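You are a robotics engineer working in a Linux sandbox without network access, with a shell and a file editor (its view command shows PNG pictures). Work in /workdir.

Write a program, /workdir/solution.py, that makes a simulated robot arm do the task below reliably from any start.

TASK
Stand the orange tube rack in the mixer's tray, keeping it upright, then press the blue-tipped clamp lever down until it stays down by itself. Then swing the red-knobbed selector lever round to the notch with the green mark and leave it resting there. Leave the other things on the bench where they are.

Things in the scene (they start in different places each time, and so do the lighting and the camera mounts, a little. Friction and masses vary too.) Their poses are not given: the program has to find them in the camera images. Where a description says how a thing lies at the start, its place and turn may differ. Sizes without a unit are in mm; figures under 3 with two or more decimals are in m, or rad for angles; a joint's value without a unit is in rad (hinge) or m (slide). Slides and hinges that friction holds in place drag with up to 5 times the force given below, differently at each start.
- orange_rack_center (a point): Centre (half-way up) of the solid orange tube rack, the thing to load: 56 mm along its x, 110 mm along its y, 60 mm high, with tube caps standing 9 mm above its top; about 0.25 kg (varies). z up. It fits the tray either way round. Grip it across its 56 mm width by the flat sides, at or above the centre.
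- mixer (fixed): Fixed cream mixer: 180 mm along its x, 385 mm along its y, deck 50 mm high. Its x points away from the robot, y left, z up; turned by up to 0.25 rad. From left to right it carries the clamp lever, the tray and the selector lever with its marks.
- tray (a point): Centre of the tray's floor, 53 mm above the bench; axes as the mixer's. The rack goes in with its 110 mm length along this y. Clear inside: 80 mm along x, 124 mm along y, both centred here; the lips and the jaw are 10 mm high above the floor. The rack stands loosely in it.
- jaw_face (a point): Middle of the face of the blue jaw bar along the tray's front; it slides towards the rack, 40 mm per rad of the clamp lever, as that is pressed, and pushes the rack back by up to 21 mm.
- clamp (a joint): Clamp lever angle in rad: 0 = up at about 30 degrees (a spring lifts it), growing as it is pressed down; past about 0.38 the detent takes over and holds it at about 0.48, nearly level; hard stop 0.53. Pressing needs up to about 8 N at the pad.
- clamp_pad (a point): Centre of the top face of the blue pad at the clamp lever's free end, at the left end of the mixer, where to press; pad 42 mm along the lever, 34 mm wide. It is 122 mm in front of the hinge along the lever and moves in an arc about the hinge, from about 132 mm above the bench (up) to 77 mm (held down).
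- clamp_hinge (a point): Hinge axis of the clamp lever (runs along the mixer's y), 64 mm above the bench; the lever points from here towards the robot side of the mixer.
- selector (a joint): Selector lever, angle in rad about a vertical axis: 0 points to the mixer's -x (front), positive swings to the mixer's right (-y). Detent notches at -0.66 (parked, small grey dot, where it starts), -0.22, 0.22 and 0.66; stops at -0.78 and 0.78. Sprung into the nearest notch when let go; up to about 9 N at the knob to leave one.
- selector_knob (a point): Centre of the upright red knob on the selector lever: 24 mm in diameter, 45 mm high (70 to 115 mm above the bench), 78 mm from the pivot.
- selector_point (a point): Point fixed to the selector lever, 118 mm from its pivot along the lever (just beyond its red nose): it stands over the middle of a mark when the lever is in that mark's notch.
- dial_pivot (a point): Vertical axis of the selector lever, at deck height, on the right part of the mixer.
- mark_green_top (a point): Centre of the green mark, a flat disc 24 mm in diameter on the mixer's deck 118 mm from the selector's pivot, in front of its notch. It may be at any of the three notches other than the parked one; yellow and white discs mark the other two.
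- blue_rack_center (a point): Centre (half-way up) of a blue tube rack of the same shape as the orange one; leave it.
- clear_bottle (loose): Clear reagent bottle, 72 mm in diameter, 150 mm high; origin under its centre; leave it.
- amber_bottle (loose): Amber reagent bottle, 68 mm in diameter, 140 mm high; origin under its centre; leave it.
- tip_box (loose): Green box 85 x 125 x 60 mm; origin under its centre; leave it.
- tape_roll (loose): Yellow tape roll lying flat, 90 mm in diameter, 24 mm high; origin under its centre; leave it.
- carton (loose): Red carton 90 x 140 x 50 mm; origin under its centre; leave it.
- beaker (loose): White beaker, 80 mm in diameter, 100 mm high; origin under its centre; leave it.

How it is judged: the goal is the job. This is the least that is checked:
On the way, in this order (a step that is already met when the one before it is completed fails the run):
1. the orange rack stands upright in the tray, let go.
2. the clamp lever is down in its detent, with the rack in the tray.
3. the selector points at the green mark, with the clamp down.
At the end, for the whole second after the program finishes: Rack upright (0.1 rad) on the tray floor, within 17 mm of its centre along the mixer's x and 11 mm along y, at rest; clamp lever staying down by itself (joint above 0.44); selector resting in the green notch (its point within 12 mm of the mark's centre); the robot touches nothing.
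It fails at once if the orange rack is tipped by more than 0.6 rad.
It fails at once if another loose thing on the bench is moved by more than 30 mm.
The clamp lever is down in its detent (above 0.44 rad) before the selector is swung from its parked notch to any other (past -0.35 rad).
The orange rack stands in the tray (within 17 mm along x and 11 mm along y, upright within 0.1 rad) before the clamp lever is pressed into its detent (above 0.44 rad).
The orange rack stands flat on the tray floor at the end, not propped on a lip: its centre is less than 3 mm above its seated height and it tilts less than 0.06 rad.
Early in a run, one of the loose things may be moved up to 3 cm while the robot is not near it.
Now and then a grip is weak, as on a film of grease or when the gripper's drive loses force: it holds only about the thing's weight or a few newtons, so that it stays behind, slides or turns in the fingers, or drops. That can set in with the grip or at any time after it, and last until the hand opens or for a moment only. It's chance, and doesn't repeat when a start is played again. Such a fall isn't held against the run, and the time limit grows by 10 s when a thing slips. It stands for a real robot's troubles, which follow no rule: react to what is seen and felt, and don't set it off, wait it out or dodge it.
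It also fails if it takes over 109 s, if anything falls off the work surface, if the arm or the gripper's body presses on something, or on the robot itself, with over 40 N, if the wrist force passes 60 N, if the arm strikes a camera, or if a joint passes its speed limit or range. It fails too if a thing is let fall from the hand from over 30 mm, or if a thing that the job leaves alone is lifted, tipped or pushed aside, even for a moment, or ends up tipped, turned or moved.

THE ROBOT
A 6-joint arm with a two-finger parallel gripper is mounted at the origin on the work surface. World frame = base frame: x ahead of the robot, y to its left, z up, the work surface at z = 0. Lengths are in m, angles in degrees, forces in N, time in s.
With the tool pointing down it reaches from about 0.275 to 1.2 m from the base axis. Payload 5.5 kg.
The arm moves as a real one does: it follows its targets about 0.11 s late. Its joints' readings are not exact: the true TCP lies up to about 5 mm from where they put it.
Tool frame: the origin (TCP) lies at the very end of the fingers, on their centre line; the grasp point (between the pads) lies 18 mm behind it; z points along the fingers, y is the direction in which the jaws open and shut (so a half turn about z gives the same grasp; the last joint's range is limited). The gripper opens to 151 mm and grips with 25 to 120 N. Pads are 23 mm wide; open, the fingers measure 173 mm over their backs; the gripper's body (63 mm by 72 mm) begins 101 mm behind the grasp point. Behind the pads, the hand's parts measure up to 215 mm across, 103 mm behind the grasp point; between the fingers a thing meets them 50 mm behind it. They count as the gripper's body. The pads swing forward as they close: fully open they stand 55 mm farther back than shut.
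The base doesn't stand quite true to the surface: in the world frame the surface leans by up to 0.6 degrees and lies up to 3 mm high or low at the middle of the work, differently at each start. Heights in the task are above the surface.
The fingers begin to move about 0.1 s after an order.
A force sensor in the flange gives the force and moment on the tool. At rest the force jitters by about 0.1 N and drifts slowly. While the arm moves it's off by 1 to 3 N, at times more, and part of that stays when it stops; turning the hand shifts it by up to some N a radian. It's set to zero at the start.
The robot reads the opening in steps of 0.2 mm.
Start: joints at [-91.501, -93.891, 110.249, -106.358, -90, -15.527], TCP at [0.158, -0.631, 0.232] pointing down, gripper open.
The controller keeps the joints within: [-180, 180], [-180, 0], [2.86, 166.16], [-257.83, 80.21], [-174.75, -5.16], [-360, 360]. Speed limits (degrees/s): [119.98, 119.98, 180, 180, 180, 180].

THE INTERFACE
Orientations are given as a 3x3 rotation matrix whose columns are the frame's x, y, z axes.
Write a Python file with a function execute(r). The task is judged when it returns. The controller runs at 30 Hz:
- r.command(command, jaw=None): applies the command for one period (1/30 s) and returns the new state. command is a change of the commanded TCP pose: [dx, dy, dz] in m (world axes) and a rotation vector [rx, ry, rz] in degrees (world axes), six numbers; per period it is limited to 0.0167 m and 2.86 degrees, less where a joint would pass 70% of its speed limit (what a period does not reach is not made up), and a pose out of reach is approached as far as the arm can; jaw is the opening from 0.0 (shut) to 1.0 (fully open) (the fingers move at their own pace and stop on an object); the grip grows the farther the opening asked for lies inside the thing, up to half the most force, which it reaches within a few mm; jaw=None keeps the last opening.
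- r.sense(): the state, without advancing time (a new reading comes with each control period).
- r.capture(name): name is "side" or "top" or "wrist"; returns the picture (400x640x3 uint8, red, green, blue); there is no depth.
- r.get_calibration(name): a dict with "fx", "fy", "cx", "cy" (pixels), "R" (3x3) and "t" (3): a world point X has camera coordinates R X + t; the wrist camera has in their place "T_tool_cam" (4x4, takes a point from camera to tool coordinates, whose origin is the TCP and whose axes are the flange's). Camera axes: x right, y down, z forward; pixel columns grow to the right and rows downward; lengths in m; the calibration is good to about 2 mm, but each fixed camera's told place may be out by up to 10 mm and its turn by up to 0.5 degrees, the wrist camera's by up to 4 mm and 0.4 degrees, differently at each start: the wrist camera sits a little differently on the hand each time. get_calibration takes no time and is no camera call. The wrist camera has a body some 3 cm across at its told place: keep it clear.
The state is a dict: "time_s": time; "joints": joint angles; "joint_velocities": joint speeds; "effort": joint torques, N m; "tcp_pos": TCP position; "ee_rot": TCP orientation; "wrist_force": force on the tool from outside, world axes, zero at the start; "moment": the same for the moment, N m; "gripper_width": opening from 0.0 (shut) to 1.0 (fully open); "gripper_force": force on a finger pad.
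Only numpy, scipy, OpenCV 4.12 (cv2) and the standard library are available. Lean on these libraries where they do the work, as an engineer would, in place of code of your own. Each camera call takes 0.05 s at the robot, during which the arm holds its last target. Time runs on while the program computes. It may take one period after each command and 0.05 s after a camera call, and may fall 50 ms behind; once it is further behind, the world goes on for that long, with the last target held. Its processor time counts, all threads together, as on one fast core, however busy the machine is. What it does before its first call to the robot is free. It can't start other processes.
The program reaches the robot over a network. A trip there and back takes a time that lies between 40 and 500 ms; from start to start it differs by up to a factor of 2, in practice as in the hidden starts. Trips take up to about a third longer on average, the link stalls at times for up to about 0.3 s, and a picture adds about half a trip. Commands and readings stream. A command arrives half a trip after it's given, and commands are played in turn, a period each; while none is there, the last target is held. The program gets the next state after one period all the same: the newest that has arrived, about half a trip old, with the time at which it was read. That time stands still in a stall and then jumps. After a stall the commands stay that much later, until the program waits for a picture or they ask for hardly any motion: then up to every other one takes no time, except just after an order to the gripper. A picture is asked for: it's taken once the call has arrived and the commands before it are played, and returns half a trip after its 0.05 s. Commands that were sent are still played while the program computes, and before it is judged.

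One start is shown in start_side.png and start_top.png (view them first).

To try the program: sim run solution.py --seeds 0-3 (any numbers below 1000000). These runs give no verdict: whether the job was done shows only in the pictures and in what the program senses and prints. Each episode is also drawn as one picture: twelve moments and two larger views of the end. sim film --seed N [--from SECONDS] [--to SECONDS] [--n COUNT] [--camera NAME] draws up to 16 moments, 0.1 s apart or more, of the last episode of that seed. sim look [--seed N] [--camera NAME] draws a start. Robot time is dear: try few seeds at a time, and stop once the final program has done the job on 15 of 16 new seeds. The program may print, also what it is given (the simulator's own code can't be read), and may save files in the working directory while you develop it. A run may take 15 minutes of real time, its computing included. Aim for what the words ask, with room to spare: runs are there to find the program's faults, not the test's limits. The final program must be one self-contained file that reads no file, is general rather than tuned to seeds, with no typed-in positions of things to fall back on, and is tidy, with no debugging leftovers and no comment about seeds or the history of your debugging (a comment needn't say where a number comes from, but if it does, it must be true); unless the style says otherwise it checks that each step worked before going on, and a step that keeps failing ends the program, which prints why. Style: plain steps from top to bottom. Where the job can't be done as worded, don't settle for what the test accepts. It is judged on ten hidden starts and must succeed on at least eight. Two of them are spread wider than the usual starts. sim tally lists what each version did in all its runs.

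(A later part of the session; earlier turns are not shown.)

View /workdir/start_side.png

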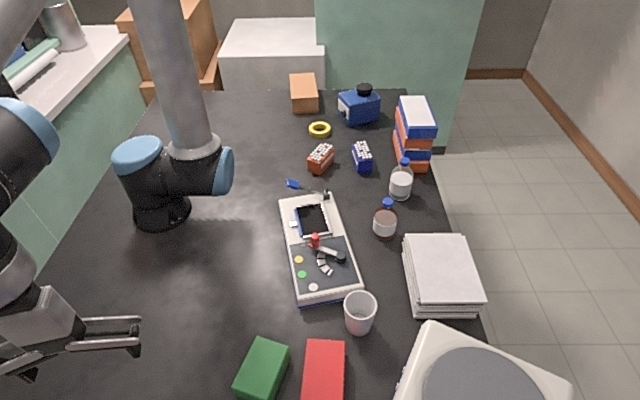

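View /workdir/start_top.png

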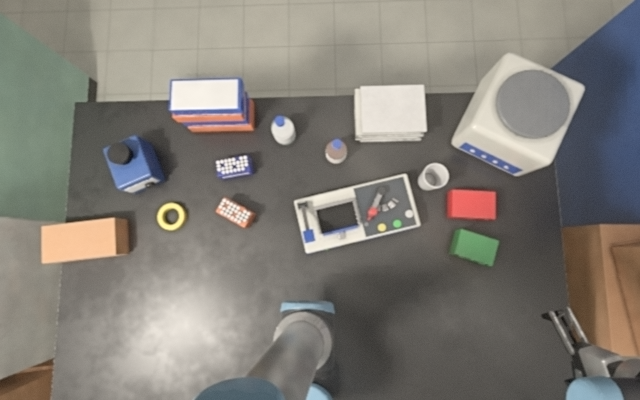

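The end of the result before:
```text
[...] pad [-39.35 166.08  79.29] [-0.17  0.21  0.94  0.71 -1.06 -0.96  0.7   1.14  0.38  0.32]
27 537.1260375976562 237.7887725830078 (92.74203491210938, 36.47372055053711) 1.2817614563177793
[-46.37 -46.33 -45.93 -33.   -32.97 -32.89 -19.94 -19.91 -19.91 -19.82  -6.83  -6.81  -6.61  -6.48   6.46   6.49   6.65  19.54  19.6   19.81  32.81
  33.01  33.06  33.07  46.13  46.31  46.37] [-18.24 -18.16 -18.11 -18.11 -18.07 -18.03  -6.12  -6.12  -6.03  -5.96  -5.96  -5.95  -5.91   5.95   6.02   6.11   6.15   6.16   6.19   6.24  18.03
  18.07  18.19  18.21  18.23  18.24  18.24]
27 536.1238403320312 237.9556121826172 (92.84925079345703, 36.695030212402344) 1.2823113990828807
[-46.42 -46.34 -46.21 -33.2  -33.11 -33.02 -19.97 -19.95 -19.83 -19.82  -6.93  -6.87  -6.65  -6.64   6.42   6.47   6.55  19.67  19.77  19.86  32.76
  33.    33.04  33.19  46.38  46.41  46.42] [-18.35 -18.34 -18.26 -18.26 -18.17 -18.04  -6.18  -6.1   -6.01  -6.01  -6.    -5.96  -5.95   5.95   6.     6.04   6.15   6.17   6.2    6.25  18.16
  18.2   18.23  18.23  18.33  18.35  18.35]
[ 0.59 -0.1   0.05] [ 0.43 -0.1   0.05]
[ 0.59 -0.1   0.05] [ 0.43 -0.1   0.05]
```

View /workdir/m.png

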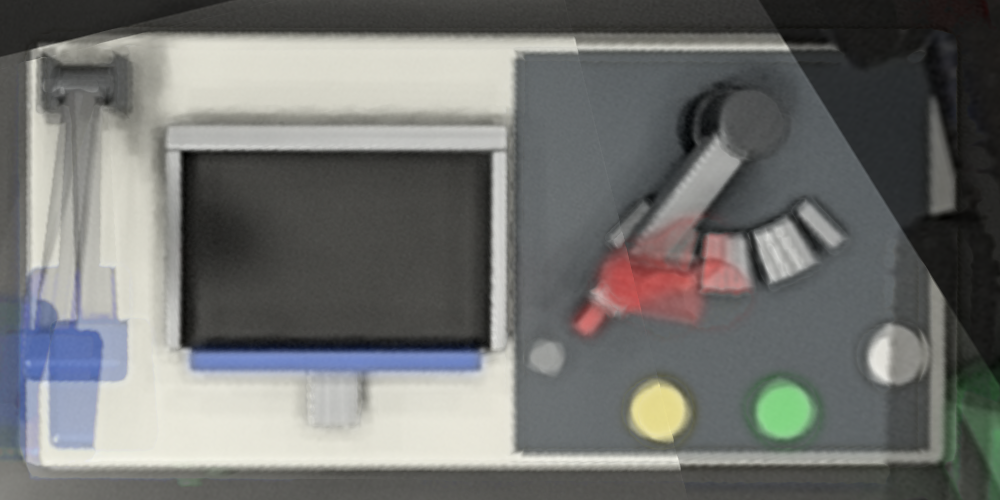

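```bash
cd /workdir; for s in $(seq 10 33); do sim look --seed $s --camera top >/dev/null; done; python3 -c "
import cv2,numpy as np
I=[cv2.imread(f'pics/look_{i}.png')[60:320,90:520] for i in range(8,32)]
cv2.imwrite('m.png',np.vstack([np.hstack(I[i:i+4]) for i in range(0,24,4)]))"
```

View /workdir/m.png

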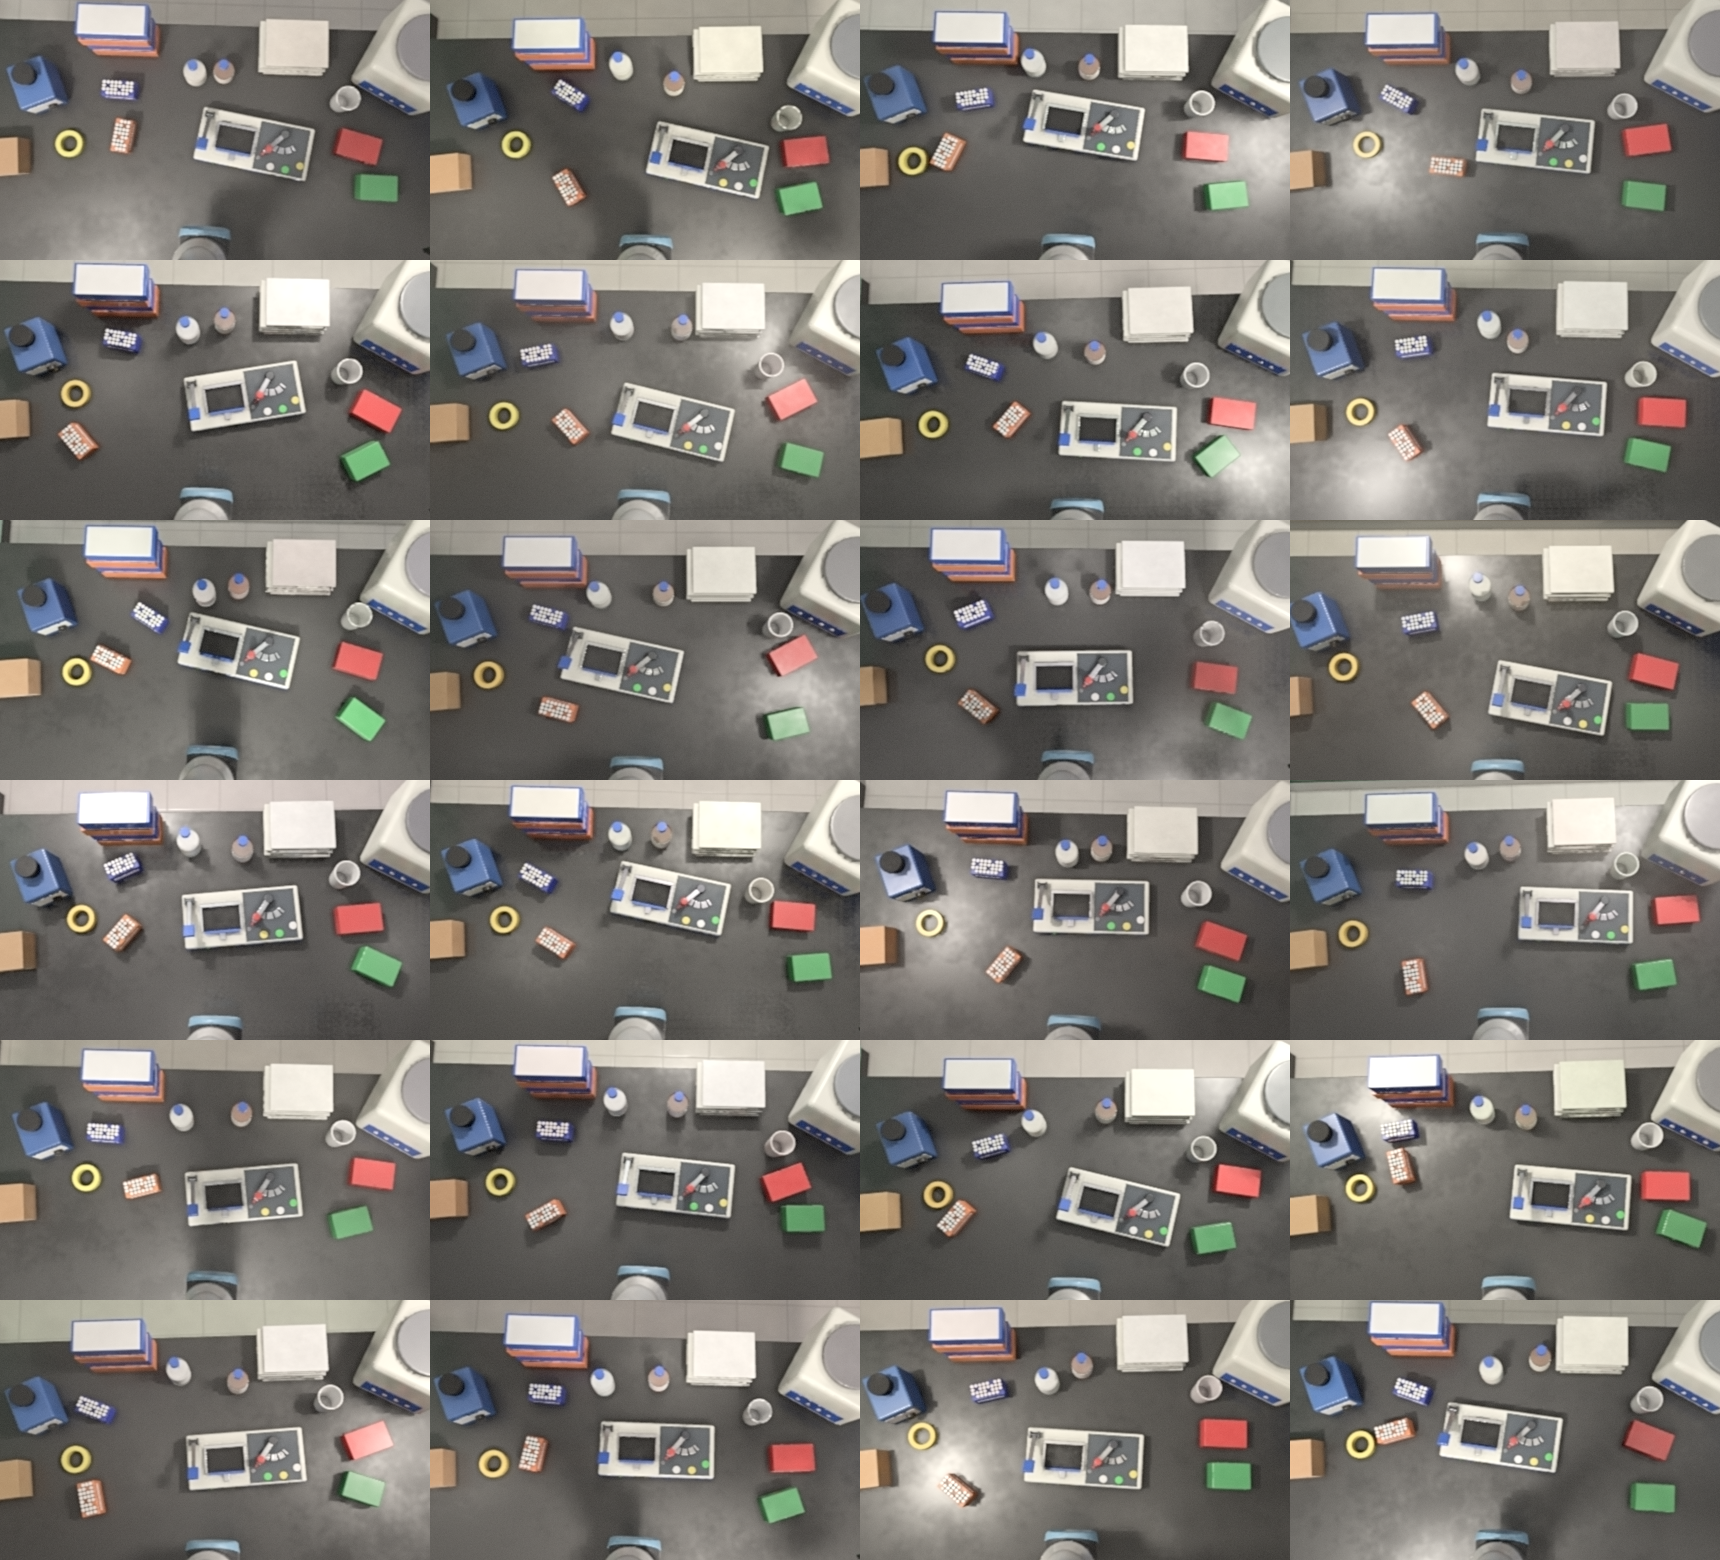

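```bash
cd /workdir; cat > solution.py <<'E'
"""Load the orange rack into the mixer, close the clamp and set the selector to green.

Poses are 4x4 matrices, lengths are in m and angles in rad. The mixer's frame lies at the
middle of its deck, the rack's frame at the middle of its underside.
"""
from collections import namedtuple

import cv2
import numpy as np
from scipy.ndimage import map_coordinates, maximum_filter
from scipy.optimize import least_squares
from scipy.spatial.transform import Rotation

# The mixer, in its own frame. Rectangles are (x0, x1, y0, y1).
DECK_HEIGHT = 0.050
DECK = (-0.0897, 0.0897, -0.1912, 0.1912)
PANEL = (-0.0843, 0.0818, -0.1806, -0.0091)
TRAY_FLOOR = (-0.040, 0.040, 0.0037, 0.1277)
TRAY = np.array([0.0, 0.0657, 0.003])
HINGE = np.array([0.068, 0.166, 0.014])
PIVOT = np.array([0.0489, -0.0951, 0.0])
CLAMP_LEVEL = np.radians(30)        # clamp angle at which the lever lies level
MARK_NOTCHES = (-0.22, 0.22, 0.66)
MARK_ARM, MARK_RADIUS = 0.118, 0.0124
KNOB_ARM, KNOB_RADIUS, KNOB_FOOT, KNOB_TOP = 0.078, 0.012, 0.020, 0.065

# The rack: its caps stand on a grid, some places of which are empty.
CAP_GRID = np.array([4, 8])
CAP_PITCH = np.array([0.0121, 0.0132])
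CAP_RADIUS, CAP_TOP = 0.0052, 0.069

# The hand and how it is used.
PERIOD = 1 / 30
STROKE = 0.151
AROUND_RACK, ON_RACK = 0.071, 0.040     # openings
AROUND_KNOB, CAGING_KNOB = 0.040, 0.028
GRIP_HEIGHT = 0.022                 # TCP above the rack's underside
CARRY_HEIGHT = 0.035                # rack's underside above the deck
SURVEY_HEIGHT = 0.165               # TCP above the deck
LANE_X = -0.160                     # the rack passes in front of the mixer along this line
MIN_REACH = 0.285
TRIES = 4

View = namedtuple("View", "image K pose")   # RGB picture, intrinsics, camera-to-world pose


class StepFailed(Exception):
    pass


# ---------------------------------------------------------------- geometry

def pose(position=(0, 0, 0), rotvec=(0, 0, 0)):
    T = np.eye(4)
    T[:3, :3] = Rotation.from_rotvec(rotvec).as_matrix()
    T[:3, 3] = position
    return T


def pointing_down(position, yaw):
    """Tool pose with the camera towards `yaw` and the jaws opening across that direction."""
    return pose(position, (0, 0, yaw)) @ pose(rotvec=(np.pi, 0, 0))


def raised(T, height):
    return pose((0, 0, height)) @ T


def transform(T, points):
    return np.asarray(points) @ T[:3, :3].T + T[:3, 3]


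def difference(a, b):
    """Shift and rotation vector, in world axes, that lead from pose a to pose b."""
    return b[:3, 3] - a[:3, 3], Rotation.from_matrix(b[:3, :3] @ a[:3, :3].T).as_rotvec()


def separation(a, b):
    return tuple(np.linalg.norm(d) for d in difference(a, b))


def yaw_of(T):
    return np.arctan2(T[1, 0], T[0, 0])


def tilt_of(T):
    return np.arccos(np.clip(T[2, 2], -1, 1))


def circle(count):
    angle = np.arange(count) * 2 * np.pi / count
    return np.c_[np.cos(angle), np.sin(angle), np.zeros(count)]


def on_selector(angle, arm, height=0.0):
    return PIVOT + (-arm * np.cos(angle), -arm * np.sin(angle), height)


def on_clamp(angle, offset=(0, 0, 0)):
    """Points given by their offset from the middle of the pad's top face."""
    lever = pose(HINGE, (0, CLAMP_LEVEL - angle, 0))
    return transform(lever, np.add(offset, (-0.122, 0, 0.008)))


# ---------------------------------------------------------------- cameras

def make_view(image, calibration, camera_pose):
    c = calibration
    K = np.array([[c["fx"], 0, c["cx"]], [0, c["fy"], c["cy"]], [0, 0, 1]])
    return View(image, K, camera_pose)


def corrected(view, mount):
    """Apply a correction of the wrist camera: shift (3), turn (3) and focal scale (1)."""
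    K = view.K @ np.diag([1 + mount[6], 1 + mount[6], 1])
    return View(view.image, K, view.pose @ pose(mount[:3], mount[3:6]))


def project(view, frame, points):
    pixels = transform(np.linalg.inv(view.pose) @ frame, points) @ view.K.T
    return pixels[..., :2] / pixels[..., 2:]


def back_project(view, pixels, height):
    rays = np.c_[pixels, np.ones(len(pixels))] @ np.linalg.inv(view.K).T @ view.pose[:3, :3].T
    return view.pose[:3, 3] + rays * (height - view.pose[2, 3]) / rays[:, 2:]


def plane_grid(half_x, half_y, cell):
    nx, ny = int(half_x / cell), int(half_y / cell)
    x, y = np.mgrid[-nx:nx + 1, -ny:ny + 1] * cell
    return np.stack([x, y, 0 * x], axis=-1)


def colours_at(view, frame, grid):
    pixels = project(view, frame, grid).astype(np.float32)
    return cv2.remap(view.image, pixels, None, cv2.INTER_LINEAR)


def hue_mask(image, low, high, saturation):
    """Pixels with a hue from low to high (OpenCV's scale of 180; low may be negative)."""
    h, s, v = cv2.split(cv2.cvtColor(image, cv2.COLOR_RGB2HSV).astype(np.int16))
    return (((h - low) % 180 <= high - low) & (s >= saturation) & (v >= 50)).astype(np.uint8)


# ---------------------------------------------------------------- seeing the mixer

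def match_deck(view, around, reach, turn):
    """Rough pose of the mixer within `reach` and `turn` of `around`, by template matching."""
    cell = 0.003
    x, y, _ = np.moveaxis(plane_grid(0.105, 0.205, cell), -1, 0)
    template = np.full(x.shape, 80, np.uint8)
    for (x0, x1, y0, y1), grey in ((DECK, 220), (PANEL, 100), (TRAY_FLOOR, 60)):
        template[(x > x0) & (x < x1) & (y > y0) & (y < y1)] = grey
    grid = plane_grid(0.105 + reach, 0.205 + reach, cell)
    best_score, best = -1, None
    for yaw in np.arange(-turn, turn + 0.01, 0.025):
        frame = around @ pose(rotvec=(0, 0, yaw))
        scores = cv2.matchTemplate(colours_at(view, frame, grid)[..., 1], template,
                                   cv2.TM_CCOEFF_NORMED)
        _, score, _, (col, row) = cv2.minMaxLoc(scores)
        if score > best_score:
            best_score = score
            best = frame @ pose(grid[row + x.shape[0] // 2, col + x.shape[1] // 2])
    if best_score < 0.45:
        raise StepFailed("the mixer is not to be seen")
    return best


def deck_edges():
    """Points on the deck's edges, their bright-to-dark directions, and which are on the rim."""
    points, normals, rim = [], [], []
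    for (x0, x1, y0, y1), sign in ((DECK, 1), (PANEL, -1)):
        corners = np.array([(x0, y0, 0), (x1, y0, 0), (x1, y1, 0), (x0, y1, 0)])
        for a, b in zip(corners, np.roll(corners, -1, axis=0)):
            points += list(np.linspace(a, b, 24)[2:-2])
            normals += [sign * np.cross(b - a, (0, 0, 1)) / np.linalg.norm(b - a)] * 20
            rim += [sign > 0] * 20
    for notch in MARK_NOTCHES:
        points += list(on_selector(notch, MARK_ARM, 0.001) + MARK_RADIUS * circle(12))
        normals += list(circle(12))
        rim += [False] * 12
    return np.array(points), np.array(normals), np.array(rim)


def find_edges(view, mixer, search):
    """Deck edges within `search` pixels: model points, image points and image normals."""
    points, normals, rim = deck_edges()
    pixels = project(view, mixer, points)
    along = project(view, mixer, points + 1e-3 * np.cross(normals, (0, 0, 1))) - pixels
    across = along[:, ::-1] * (1, -1) / np.linalg.norm(along, axis=1, keepdims=True)
    outward = project(view, mixer, points + 1e-3 * normals) - pixels
    across *= np.sign(np.sum(across * outward, axis=1, keepdims=True))
    offsets = np.arange(-search - 1, search + 1.01, 0.1)
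    samples = pixels[:, None] + offsets[:, None] * across[:, None]
    profile = map_coordinates(view.image[..., 1].astype(np.float32), samples.T[::-1]).T
    drop = profile[:, :-20] - profile[:, 20:]
    steepest = drop.argmax(axis=1)
    # Where the mixer's side wall shows, it hides the rim. The fingers fill the lower rows.
    camera = transform(np.linalg.inv(mixer), view.pose[:3, 3])
    wall_shows = rim & (np.sum((camera - points) * normals, axis=1) > 0)
    in_view = np.all((pixels > 8) & (pixels < (632, 240)), axis=1)
    good = in_view & ~wall_shows & (drop.max(axis=1) > 35)
    found = samples[np.arange(len(points)), steepest + 10]
    return points[good], found[good], across[good]


def fit_mixer(views, guess):
    """Fit the mixer's pose and the wrist camera's correction to views at different hand yaws."""
    spread = np.r_[[0.003] * 3, [0.005] * 3, 0.004]     # expected size of the correction

    def residuals(x):
        mixer = guess @ pose(x[:3], x[3:6])
        misses = [np.sum((project(corrected(view, x[6:]), mixer, points) - found) * across, axis=1)
                  for view, (points, found, across) in zip(views, edges)]
        return np.concatenate(misses + [0.3 * x[6:] / spread])

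    edges = [find_edges(view, match_deck(view, guess, 0.045, 0.075), 6) for view in views]
    x = np.zeros(13)
    for search, outlier in ((4, 2.0), (2, 0.5), (2, 0.4)):
        x = least_squares(residuals, x, loss="soft_l1", f_scale=outlier, x_scale=0.01).x
        mixer = guess @ pose(x[:3], x[3:6])
        edges = [find_edges(corrected(view, x[6:]), mixer, search) for view in views]
    if min(len(points) for points, _, _ in edges) < 40 or np.median(abs(residuals(x))) > 0.6:
        raise StepFailed("the mixer's edges do not fit its model")
    return mixer, x[6:]


def green_notch(view, mixer):
    greenness = []
    for notch in MARK_NOTCHES:
        mark = mixer @ pose(on_selector(notch, MARK_ARM))
        red, green, blue = colours_at(view, mark, plane_grid(0.005, 0.005, 0.002)).mean((0, 1))
        greenness.append(green - max(red, blue))
    if max(greenness) < 20:
        raise StepFailed("no mark is green")
    return MARK_NOTCHES[np.argmax(greenness)]


def lever_angle(view, mixer, mask, outline, angles):
    """The angle at which a lever's coloured part, `outline(angle)`, best covers the mask."""
    fits = []
    for angle in angles:
        hull = cv2.convexHull(np.int32(16 * project(view, mixer, outline(angle))))
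        shape = cv2.fillConvexPoly(np.zeros_like(mask), hull, 1, shift=4)
        fits.append(cv2.countNonZero(shape & mask) / max(cv2.countNonZero(shape), 1))
    fits = np.array(fits)
    if fits.max() < 0.5:
        raise StepFailed("a lever is not to be seen")
    return angles[fits > fits.max() - 0.02].mean()


def clamp_angle(view, mixer):
    pad = [(x, y, z) for x in (-0.021, 0.021) for y in (-0.017, 0.017) for z in (-0.010, 0)]
    return lever_angle(view, mixer, hue_mask(view.image, 100, 130, 70),
                       lambda angle: on_clamp(angle, pad), np.arange(-0.06, 0.62, 0.01))


def selector_angle(view, mixer):
    def knob(angle):
        return np.vstack([on_selector(angle, KNOB_ARM, height) + KNOB_RADIUS * circle(16)
                          for height in (KNOB_FOOT, KNOB_TOP)])
    return lever_angle(view, mixer, hue_mask(view.image, -10, 5, 70),
                       knob, np.arange(-0.8, 0.8, 0.01))


# ---------------------------------------------------------------- seeing the rack

def orange_patches(image, gap):
    """Convex outlines of the orange areas, with gaps of up to `gap` pixels closed."""
    mask = cv2.morphologyEx(hue_mask(image, 3, 16, 70), cv2.MORPH_CLOSE, np.ones((gap, gap)))
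    contours, _ = cv2.findContours(mask, cv2.RETR_EXTERNAL, cv2.CHAIN_APPROX_SIMPLE)
    return [cv2.convexHull(contour) for contour in contours]


def spot_rack(view):
    """Rough pose of the rack from above: the rack-sized orange patch most speckled with caps."""
    whiteness = view.image.min(axis=2).astype(np.float32)
    speckle = abs(whiteness - cv2.GaussianBlur(whiteness, (0, 0), 2))
    best_score, best = 0, None
    for hull in orange_patches(view.image, 7):
        outline = back_project(view, hull[:, 0], CAP_TOP / 2)[:, :2].astype(np.float32)
        centre, size, angle = cv2.minAreaRect(outline)
        if not (0.040 < min(size) < 0.115 and 0.085 < max(size) < 0.165):
            continue
        inside = cv2.fillConvexPoly(np.zeros(whiteness.shape, np.uint8), hull, 1)
        score = np.median(speckle[inside > 0])
        if score > best_score:
            yaw = np.radians(angle) + (np.pi / 2 if size[0] > size[1] else 0)
            best_score, best = score, pose((*centre, 0), (0, 0, yaw))
    if best is None:
        raise StepFailed("the orange rack is not to be seen")
    return best


def find_caps(image, hull, radius):
    """Centres of the white discs of about `radius` pixels on and beside an orange patch."""
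    whiteness = image.min(axis=2).astype(np.float32)
    smooth = cv2.GaussianBlur(whiteness, (0, 0), 0.55 * radius)
    blobs = smooth - cv2.GaussianBlur(whiteness, (0, 0), 0.9 * radius)
    region = cv2.fillConvexPoly(np.zeros(whiteness.shape, np.uint8), hull, 1)
    cv2.polylines(region, [hull], True, 1, int(4 * radius))
    region = region > 0
    peaks = (region & (blobs == maximum_filter(blobs, int(radius) | 1))
             & (blobs > 0.25 * blobs[region].max()) & (smooth > 0.7 * smooth[region].max()))
    row, col = np.nonzero(peaks[1:-1, 1:-1])
    row, col = row + 1, col + 1
    centres = np.c_[col, row].astype(float)
    for axis, (dr, dc) in enumerate(((0, 1), (1, 0))):
        before, after = blobs[row - dr, col - dc], blobs[row + dr, col + dc]
        centres[:, axis] += 0.5 * (after - before) / (2 * blobs[row, col] - before - after + 1e-6)
    return centres


def number_caps(flat):
    """Grid indices for caps seen at `flat` (world x, y), and which of them lie on the grid."""
    steps = (flat[:, None] - flat[None]) @ (1, 1j)
    length = abs(steps) + np.eye(len(flat))
    pitch = np.median(length.min(axis=1))
    neighbours = (length > 0.75 * pitch) & (length < 1.28 * pitch)
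    steps = steps[neighbours]
    axis = np.exp(0.25j * np.angle(np.sum((steps / abs(steps)) ** 4)))
    basis = []
    for direction in (axis, 1j * axis):
        group = steps[abs(np.angle(steps / direction)) < 0.5]
        if len(group) < 3:
            return None
        basis.append((np.median(group.real), np.median(group.imag)))
    central = np.linalg.norm(flat - np.median(flat, axis=0), axis=1)
    seed = np.argmin(central - 0.5 * pitch * neighbours.sum(axis=1))
    index = (flat - flat[seed]) @ np.linalg.inv(basis)
    for extent in (2.5, 4.5, 8.5):
        good = (abs(index - index.round()).max(axis=1) < 0.25) & (abs(index).max(axis=1) < extent)
        if good.sum() < 7:
            return None
        H, _ = cv2.findHomography(flat[good], index[good].round(), cv2.RANSAC, 0.15)
        if H is None:
            return None
        index = cv2.perspectiveTransform(flat[None], H)[0]
    return index.round(), abs(index - index.round()).max(axis=1) < 0.15


def rack_from_caps(view, caps, height):
    """The rack's pose from its caps, which are roughly at `height`; None if they do not fit."""
    numbered = number_caps(back_project(view, caps, height)[:, :2]) if len(caps) >= 12 else None
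    if numbered is None:
        return None
    index, caps = numbered[0][numbered[1]], caps[numbered[1]]
    # Turn the grid so that its long axis runs down the picture, away from the camera:
    # the hand may hide the far rows, so the rows are counted from the near end.
    if index[:, 0].std() > index[:, 1].std():
        index = index[:, ::-1] * (-1, 1)
    if np.corrcoef(index[:, 1], caps[:, 1])[0, 1] < 0:
        index = -index
    columns, rows = (np.unique(index[:, k], return_counts=True) for k in (0, 1))
    first_column = max(columns[0], key=lambda c: np.sum(abs(index[:, 0] - c - 1.5) < 2))
    index = index - (first_column, rows[0][np.argmax(rows[1] >= 2)])
    good = np.all((index >= 0) & (index < CAP_GRID), axis=1)
    if good.sum() < 12 or np.ptp(index[good, 0]) < CAP_GRID[0] - 1:
        return None
    points = np.c_[(index[good] - (CAP_GRID - 1) / 2) * CAP_PITCH, np.zeros(good.sum())]
    _, turns, shifts, _ = cv2.solvePnPGeneric(points, caps[good], view.K, None,
                                              flags=cv2.SOLVEPNP_IPPE)
    turn, shift = cv2.solvePnPRefineLM(points, caps[good], view.K, None, turns[0], shifts[0])
    top = view.pose @ pose(shift.ravel(), turn.ravel())
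    miss = np.linalg.norm(project(view, top, points) - caps[good], axis=1)
    if np.median(miss) > 0.7 or tilt_of(top) > 0.7:
        return None
    return top @ pose((0, 0, -CAP_TOP))


def see_rack(view, guess):
    """The rack's pose in a wrist picture, or None. `guess` tells its rough place and height."""
    top = transform(guess, (0, 0, CAP_TOP))
    radius = view.K[0, 0] * CAP_RADIUS / transform(np.linalg.inv(view.pose), top)[2]
    expected = project(view, np.eye(4), top)
    patches = [hull for hull in orange_patches(view.image, int(4 * radius) | 1)
               if cv2.contourArea(hull) > 40 * radius ** 2]
    for hull in sorted(patches, key=lambda h: np.linalg.norm(h[:, 0].mean(axis=0) - expected)):
        rack = rack_from_caps(view, find_caps(view.image, hull, radius), top[2])
        if rack is not None:
            return rack
    return None


def is_seated(rack, mixer):
    in_tray = np.linalg.inv(mixer @ pose(TRAY)) @ rack
    return np.all(abs(in_tray[:3, 3]) < (0.016, 0.010, 0.005)) and tilt_of(in_tray) < 0.06


# ---------------------------------------------------------------- the arm

class Arm:
    """Streams smooth moves to the robot and keeps track of the pose it has been sent."""

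    def __init__(self, robot):
        self.robot = robot
        self.state = robot.sense()
        self.target = self.measured()
        self.mount = np.zeros(7)

    def measured(self):
        T = pose(self.state["tcp_pos"])
        T[:3, :3] = self.state["ee_rot"]
        return T

    def opening(self):
        return self.state["gripper_width"] * STROKE

    def send(self, target, opening=None):
        shift, turn = difference(self.target, target)
        jaw = None if opening is None else opening / STROKE
        self.state = self.robot.command(np.r_[shift, np.degrees(turn)], jaw)
        self.target = target

    def follow(self, path, duration, stop=None, eased=True):
        """Follow path(0..1). Returns False if stop() cut the move short."""
        for u in np.linspace(0, 1, int(duration / PERIOD) + 2)[1:]:
            self.send(path(u * u * (3 - 2 * u) if eased else u))
            if stop and stop():
                return False
        return True

    def move(self, goal, speed=0.2, stop=None, eased=True):
        """Straight move at a mean `speed`. Returns False if stop() cut it short."""
        start = self.target
        shift, turn = difference(start, goal)
        distance = np.linalg.norm(shift)
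        duration = max(distance / speed, np.linalg.norm(turn) / 0.95, np.sqrt(distance / 0.2))

        def path(u):
            T = pose(rotvec=u * turn) @ start
            T[:3, 3] = start[:3, 3] + u * shift
            return T
        return self.follow(path, duration, stop, eased)

    def settle(self, stop=None):
        """Wait until the readings show the arm at its target. Returns False if stop() fired."""
        for _ in range(45):
            self.send(self.target)
            if stop and stop():
                return False
            distance, angle = separation(self.measured(), self.target)
            if distance < 0.0004 and angle < 0.002:
                return True
        self.target = self.measured()       # the controller cut a command short
        return True

    def set_opening(self, opening, wait=True):
        """Order an opening and wait until the fingers reach it or come to rest on something."""
        self.send(self.target, opening)
        before, readings = self.opening(), []
        while wait and len(readings) < 90:
            self.send(self.target)
            readings.append((self.state["time_s"], self.opening()))
            earlier = [width for time, width in readings if time < self.state["time_s"] - 0.2]
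            resting = earlier and abs(earlier[-1] - self.opening()) < 0.0003
            if abs(self.opening() - opening) < 0.001 or (
                    resting and abs(self.opening() - before) > 0.002):
                return

    def force_guard(self, limit):
        """A stop() that fires when the wrist force has changed by `limit` from now."""
        tare = []
        for _ in range(4):
            self.send(self.target)
            tare.append(self.state["wrist_force"])
        tare = np.mean(tare, axis=0)
        return lambda: np.linalg.norm(self.state["wrist_force"] - tare) > limit

    def guarded_move(self, goal, speed, limit):
        """Move until the goal or a contact; on contact, go back to where it was felt."""
        self.settle()
        touching = self.force_guard(limit)
        if self.move(goal, speed, touching, eased=False) and self.settle(touching):
            return True
        self.move(self.measured(), 0.05)
        return False

    def look(self):
        self.settle()
        image = self.robot.capture("wrist")
        self.state = self.robot.sense()
        calibration = self.robot.get_calibration("wrist")
        view = make_view(image, calibration, self.measured() @ calibration["T_tool_cam"])
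        return corrected(view, self.mount)

    def look_from_above(self):
        calibration = self.robot.get_calibration("top")
        world_to_camera = pose(calibration["t"])
        world_to_camera[:3, :3] = calibration["R"]
        return make_view(self.robot.capture("top"), calibration, np.linalg.inv(world_to_camera))


# ---------------------------------------------------------------- handling the rack

GRIP = pointing_down((0, 0, GRIP_HEIGHT), -np.pi / 2)      # the tool in the rack's frame


def survey_pose(mixer, yaw=0.0):
    return mixer @ pointing_down((-0.015, -0.02, SURVEY_HEIGHT), yaw)


def squared_up(rack, mixer):
    """The rack's frame facing like the mixer's, and level with it unless clearly tilted."""
    local = np.linalg.inv(mixer) @ rack
    if local[0, 0] < 0:
        local = local @ pose(rotvec=(0, 0, np.pi))
    if tilt_of(local) < 0.05:
        local = pose(local[:3, 3], (0, 0, yaw_of(local)))
    return mixer @ local


def locate_rack(arm, mixer, guess):
    """Find the standing rack near `guess`, first from high up, then from close above it."""
    for height in (0.19, 0.24):
        above = pointing_down(guess[:3, 3] + (0, 0, height), yaw_of(guess) - np.pi / 2)
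        arm.move(above)
        rack = see_rack(arm.look(), guess)
        if rack is not None:
            rack = squared_up(rack, mixer)
            if is_seated(rack, mixer):
                return rack
            arm.move(raised(rack @ GRIP, 0.17))
            arm.move(rack @ raised(GRIP, 0.10))
            rack = see_rack(arm.look(), rack)
        if rack is not None:
            return squared_up(rack, mixer)
    raise StepFailed("the rack is not standing where it was last seen")


def rack_in_hand(arm, held):
    """The rack's pose in the tool frame as now seen, or None if it is no longer held."""
    view = arm.look()
    rack = see_rack(view, arm.measured() @ held)
    if rack is None or is_empty(arm):
        return None
    return np.linalg.inv(arm.measured()) @ rack


def is_empty(arm):
    return arm.opening() < ON_RACK + 0.003


def set_down(arm, spot, held):
    """Lower the held rack onto `spot` until it touches."""
    seated = spot @ np.linalg.inv(held)
    clearance = max(transform(arm.target, held[:3, 3])[2] - spot[2, 3], 0.004)
    arm.move(raised(seated, clearance), 0.1)
    if arm.guarded_move(raised(seated, 0.004), 0.015, 6):
        arm.guarded_move(raised(seated, -0.008), 0.003, 4)


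def route(rack, mixer):
    """Stops for the rack on its way to above the tray.

    Each is (poses to pass through, the spot on which to stand the rack if it has slipped).
    """
    def at(x, y, z=CARRY_HEIGHT):
        return mixer @ pose((x, y, z))

    tray = mixer @ pose(TRAY)
    x, y, z = transform(np.linalg.inv(mixer), rack[:3, 3])
    up = raised(rack, CARRY_HEIGHT - z)
    if z > -0.02:                           # already on the mixer
        return [([up], tray), ([at(*TRAY[:2])], tray)]
    lane = [at(LANE_X, side) for side in np.linspace(min(y, 0.28), TRAY[1], 8)]
    first_lift = ([raised(rack, 0.018)], pose(rack[:3, 3], (0, 0, yaw_of(rack))))
    if min(np.linalg.norm(point[:2, 3]) for point in lane) < MIN_REACH:
        over_lever = [raised(up, 0.08), at(*TRAY[:2], CARRY_HEIGHT + 0.08), at(*TRAY[:2])]
        return [first_lift, (over_lever, tray)]
    corner = [lane[0]] if x > LANE_X else []
    return [first_lift,
            ([up, *corner, lane[-1]], at(LANE_X, TRAY[1], -DECK_HEIGHT)),
            ([at(*TRAY[:2])], tray)]


def carry_rack(arm, rack, mixer):
    """Grip the rack and take it as far towards the tray as the grip holds."""
    if not arm.guarded_move(rack @ GRIP, 0.05, 8):
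        print("the fingers met something on the way down to the rack")
        return
    arm.set_opening(ON_RACK)
    held = np.linalg.inv(GRIP)
    for waypoints, spot in route(rack, mixer):
        if not all(arm.move(point @ np.linalg.inv(held), 0.15, lambda: is_empty(arm))
                   for point in waypoints):
            print("the rack dropped out of the fingers")
            arm.move(arm.measured())
            return
        before, held = held, rack_in_hand(arm, held)
        if held is None:
            print("the rack is not seen in the fingers")
            if not is_empty(arm):
                arm.guarded_move(spot @ np.linalg.inv(before), 0.01, 4)
            return
        distance, angle = separation(before, held)
        if distance > 0.005 or angle > 0.08:
            print(f"the rack slipped by {1000 * distance:.0f} mm and {angle:.2f} rad")
            break
    set_down(arm, spot, held)


def let_go(arm, mixer):
    """Open the fingers and draw them back. Returns where the rack should be standing."""
    arm.set_opening(AROUND_RACK)
    rack = arm.target @ np.linalg.inv(GRIP)
    arm.move(arm.target @ pose((0, 0, -0.06)), 0.1)
    x, y, _ = transform(np.linalg.inv(mixer), rack[:3, 3])
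    on_deck = DECK[0] < x < DECK[1] and DECK[2] < y < DECK[3]
    yaw = yaw_of(np.linalg.inv(mixer) @ rack)
    return mixer @ pose((x, y, 0 if on_deck else -DECK_HEIGHT), (0, 0, yaw))


# ---------------------------------------------------------------- the steps

def survey_mixer(arm, guess):
    """Measure the mixer and the wrist camera's mount; return the mixer and the green notch."""
    for attempt in range(TRIES):
        views = []
        for yaw in (0, -np.pi / 2):
            arm.move(raised(survey_pose(guess, yaw), 0.02 * attempt), 0.25)
            views.append(arm.look())
        try:
            mixer, mount = fit_mixer(views, guess)
            notch = green_notch(corrected(views[0], mount), mixer)
        except StepFailed as reason:
            print(reason)
            continue
        arm.mount = mount
        return mixer, notch
    raise StepFailed("the mixer could not be measured")


def load_rack(arm, mixer, guess):
    arm.set_opening(AROUND_RACK, wait=False)
    rack = locate_rack(arm, mixer, squared_up(guess, mixer))
    for _ in range(TRIES):
        carry_rack(arm, rack, mixer)
        rack = locate_rack(arm, mixer, let_go(arm, mixer))
        if is_seated(rack, mixer):
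            return
    raise StepFailed("the rack could not be stood in the tray")


def press_clamp(arm, mixer):
    """Press the pad along its arc with the shut fingers, a little deeper at each try."""
    def fingertip(angle):
        return mixer @ pointing_down(on_clamp(angle) + (0.004, 0, 0), -np.pi / 2)

    arm.set_opening(0.0, wait=False)
    for depth in np.linspace(0.46, 0.55, TRIES):
        arm.move(raised(fingertip(0), 0.06))
        arm.move(raised(fingertip(0), 0.014))
        arm.settle()
        blocked = arm.force_guard(20)
        if arm.move(fingertip(0), 0.03, blocked, eased=False):
            arm.follow(lambda u: fingertip(depth * (1 - (1 - u) ** 2)), 3.0, blocked, eased=False)
        arm.move(raised(arm.target, 0.10))
        arm.set_opening(AROUND_KNOB, wait=False)
        arm.move(survey_pose(mixer))
        view = arm.look()
        if clamp_angle(view, mixer) > 0.42:
            return view
        print("the clamp did not stay down")
        arm.set_opening(0.0, wait=False)
    raise StepFailed("the clamp would not stay down")


def swing_selector(arm, mixer, notch, view):
    """Cage the knob loosely between the pads and lead it round its arc."""
    def at_knob(angle):
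        return mixer @ pointing_down(on_selector(angle, KNOB_ARM, KNOB_TOP - 0.028), angle)

    start = selector_angle(view, mixer)
    for _ in range(TRIES):
        arm.move(raised(at_knob(start), 0.06))
        if arm.guarded_move(at_knob(start), 0.03, 10):
            arm.set_opening(CAGING_KNOB)
            arm.follow(lambda u: at_knob(start + u * (notch - start)),
                       0.8 + 2.0 * abs(notch - start), arm.force_guard(35))
            arm.settle()
            arm.set_opening(AROUND_KNOB)
        arm.move(raised(arm.target, 0.06), 0.1)
        arm.move(survey_pose(mixer))
        view = arm.look()
        start = selector_angle(view, mixer)
        if abs(start - notch) < 0.06:
            return view
        print(f"the selector rests at {start:.2f} rad, not at {notch:.2f}")
    raise StepFailed("the selector would not rest in the green notch")


def check_result(view, mixer):
    rack = see_rack(view, mixer @ pose(TRAY))
    if rack is None or not is_seated(rack, mixer):
        raise StepFailed("the rack is no longer seen seated in the tray")
    if clamp_angle(view, mixer) < 0.42:
        raise StepFailed("the clamp has come up again")


def execute(r):
    arm = Arm(r)
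    try:
        overview = arm.look_from_above()
        rough_mixer = match_deck(overview, pose((0.6, 0, DECK_HEIGHT)), 0.4, 0.45)
        rough_rack = spot_rack(overview)
        mixer, notch = survey_mixer(arm, rough_mixer)
        load_rack(arm, mixer, rough_rack)
        view = press_clamp(arm, mixer)
        view = swing_selector(arm, mixer, notch, view)
        check_result(view, mixer)
        print("done: rack seated, clamp down, selector at the green mark")
    except StepFailed as reason:
        print(f"stopped: {reason}")
E
cat > t1.py <<'E'
import pickle,time,glob
from solution import *
np.set_printoptions(precision=3,suppress=True,linewidth=150)
L=pickle.load(open('d/p1.pkl','rb'))
def V(l):
    n,im,c,s=l
    if n=='wrist':
        T=pose(s['tcp_pos']);T[:3,:3]=s['ee_rot'];return make_view(im,c,T@c['T_tool_cam'])
    T=pose(c['t']);T[:3,:3]=c['R'];return make_view(im,c,np.linalg.inv(T))
top=V(L[0]);out=[]
for i in [1,2,3,4,5,6]+list(range(8,32)):
    v=top._replace(image=cv2.imread(f'pics/look_{i}.png')[...,::-1].copy());t=time.process_time()
    m=match_deck(v,pose((.6,0,.05)),.4,.45);k=spot_rack(v);d=min(np.linalg.norm(transform(m,(-.16,y,0))[:2]) for y in (.07,.17,.28))
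    print(i,m[:2,3],round(yaw_of(m),2),k[:2,3],round(d,3),round(time.process_time()-t,2))
    im=v.image.copy()
    cv2.polylines(im,[project(v,k,[(-.028,-.055,.06),(.028,-.055,.06),(.028,.055,.06),(-.028,.055,.06)]).round().astype('i4')],True,(0,255,0))
    cv2.polylines(im,[project(v,m,[(-.09,-.19,0),(.09,-.19,0),(.09,.19,0),(-.09,.19,0)]).round().astype('i4')],True,(255,0,255))
    out.append(im[110:300,130:450,::-1])
cv2.imwrite('m.png',np.vstack([np.hstack(out[i:i+5]) for i in range(0,30,5)]))
g=match_deck(top,pose((.6,0,.05)),.4,.45)
for ids in ((3,10),(3,4),(9,4),(3,4,10),(3,4,8,9,10)):
  try:
    t=time.process_time();m,mo=fit_mixer([V(L[i]) for i in ids],g);print(ids,m[:3,3]*1e3,Rotation.from_matrix(m[:3,:3]).as_rotvec()*1e3,mo*1e3,time.process_time()-t)
    v=corrected(V(L[3]),mo);t=time.process_time();print(green_notch(v,m),clamp_angle(v,m),selector_angle(v,m),time.process_time()-t)
    for i in (11,12,13):
        t=time.process_time();k=see_rack(corrected(V(L[i]),mo),spot_rack(top));print('  ',None if k is None else (k[:3,3]*1e3,k[:3,2],yaw_of(k)),time.process_time()-t)
  except StepFailed as e: print(ids,e)
E
python3 t1.py
```

View /workdir/m.png

```text
1 [0.591 0.026] 0.23 [0.539 0.418] 0.423 0.38
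2 [ 0.44  -0.216] -0.22 [0.54  0.251] 0.32 0.34
3 [ 0.588 -0.168] 0.0 [0.462 0.198] 0.428 0.33
4 [ 0.512 -0.06 ] -0.22 [0.567 0.295] 0.375 0.38
5 [ 0.5   -0.038] -0.1 [0.548 0.293] 0.351 0.35
6 [ 0.515 -0.129] -0.07 [0.424 0.269] 0.364 0.32
8 [ 0.551 -0.149] -0.22 [0.583 0.288] 0.413 0.31
9 [ 0.496 -0.225] -0.22 [0.412 0.233] 0.376 0.3
10 [ 0.615 -0.051] -0.17 [0.527 0.406] 0.472 0.3
11 [ 0.561 -0.119] -0.12 [ 0.609 -0.528] 0.412 0.3
12 [ 0.578 -0.119] 0.15 [0.435 0.435] 0.396 0.31
13 [ 0.491 -0.112] -0.25 [0.478 0.231] 0.353 0.29
14 [ 0.459 -0.161] -0.07 [0.5   0.191] 0.312 0.3
15 [ 0.548 -0.158] -0.1 [0.437 0.293] 0.402 0.29
16 [ 0.597 -0.098] -0.25 [0.57 0.33] 0.459 0.3
17 [0.549 0.058] -0.22 [0.403 0.269] 0.439 0.29
18 [ 0.504 -0.018] 0.0 [0.414 0.298] 0.348 0.3
19 [ 0.438 -0.166] -0.2 [0.402 0.23 ] 0.302 0.3
20 [ 0.575 -0.107] 0.08 [0.521 0.267] 0.406 0.31
21 [ 0.638 -0.104] -0.22 [0.488 0.276] 0.497 0.28
22 [ 0.61  -0.072] -0.02 [0.421 0.215] 0.452 0.3
23 [ 0.578 -0.254] -0.05 [0.381 0.274] 0.434 0.29
24 [ 0.515 -0.112] 0.08 [0.548 0.226] 0.346 0.3
25 [ 0.546 -0.12 ] -0.12 [0.455 0.308] 0.397 0.31
26 [ 0.476 -0.16 ] -0.25 [0.434 0.36 ] 0.342 0.33
27 [ 0.507 -0.235] -0.1 [0.614 0.31 ] 0.368 0.32
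28 [ 0.501 -0.122] 0.08 [0.377 0.389] 0.33 0.32
29 [ 0.531 -0.057] -0.05 [0.52  0.342] 0.375 0.29
30 [ 0.503 -0.047] -0.07 [0.411 0.345] 0.351 0.33
31 [ 0.575 -0.005] -0.15 [0.601 0.351] 0.436 0.31
(3, 10) [ 517.434 -227.874   50.472] [  -8.002    1.875 -243.77 ] [-1.14  -3.833 -1.101 -1.697  2.151  1.127  1.497] 0.13083295299999875
0.22 0.11500000000000003 -0.67 0.02536278800000069
   (array([534.486, 235.198,   5.659]), array([0.054, 0.015, 0.998]), np.float64(-0.2784232551986043)) 0.033904480999998654
   (array([535.152, 235.261,   5.446]), array([0.038, 0.012, 0.999]), np.float64(-0.2786846462754799)) 0.03426621400000052
   (array([534.061, 234.477,   6.523]), array([0.058, 0.02 , 0.998]), np.float64(-0.27497007981798866)) 0.03160298599999933
(3, 4) [ 516.598 -228.257   52.57 ] [  -8.625    3.057 -243.882] [-1.688 -2.104 -0.725 -0.929  4.34   1.842 -2.628] 0.13147281300000024
0.22 0.12000000000000002 -0.675 0.03409781100000053
   (array([533.684, 235.759,   7.176]), array([0.055, 0.016, 0.998]), np.float64(-0.27852362373736733)) 0.032963035999999946
   (array([534.451, 236.079,   6.681]), array([0.039, 0.013, 0.999]), np.float64(-0.2787180671756602)) 0.03210111099999935
   (array([533.287, 235.193,   7.872]), array([0.059, 0.021, 0.998]), np.float64(-0.2750592654133326)) 0.03316439099999968
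(9, 4) [ 516.507 -228.058   51.174] [  -7.908    5.534 -243.948] [ 0.676 -1.923 -0.675  0.511 -1.426 -0.694 -1.193] 0.12374792499999998
0.22 0.12500000000000006 -0.67 0.026020198999999522
   (array([533.976, 235.677,   6.619]), array([0.049, 0.014, 0.999]), np.float64(-0.2780080435221887)) 0.03059809599999852
   (array([534.284, 235.792,   6.219]), array([0.033, 0.011, 0.999]), np.float64(-0.27826710278559186)) 0.03276737900000093
   (array([533.288, 234.979,   7.37 ]), array([0.053, 0.019, 0.998]), np.float64(-0.27454069220550364)) 0.03244764399999944
(3, 4, 10) [ 516.519 -228.152   51.595] [ -13.559    8.504 -254.072] [-2.078 -5.378 -1.293 -6.418  3.055 12.9   -0.613] 0.1959056720000003
0.22 0.12000000000000002 -0.67 0.02592839299999916
   (array([534.431, 235.29 ,   6.443]), array([0.061, 0.013, 0.998]), np.float64(-0.2891840129031096)) 0.032485478999999984
   (array([535.66 , 235.305,   6.072]), array([0.044, 0.01 , 0.999]), np.float64(-0.2894059658138491)) 0.03258005200000014
   (array([534.32 , 234.538,   7.223]), array([0.065, 0.018, 0.998]), np.float64(-0.28571762857417815)) 0.03438744900000046
(3, 4, 8, 9, 10) [ 516.897 -227.983   52.195] [  -7.486    5.349 -249.488] [ 0.22  -3.222 -0.992 -2.061 -1.77   6.22  -3.242] 0.3235312789999991
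0.22 0.12000000000000002 -0.6649999999999999 0.028319087999999937
   (array([534.525, 235.349,   7.368]), array([0.052, 0.013, 0.999]), np.float64(-0.2846346347681835)) 0.031282858999999164
   (array([535.056, 235.421,   6.839]), array([0.036, 0.01 , 0.999]), np.float64(-0.28487572609685885)) 0.03187206900000028
   (array([533.97 , 234.63 ,   8.039]), array([0.056, 0.018, 0.998]), np.float64(-0.28115026089471856)) 0.03201722500000059
```

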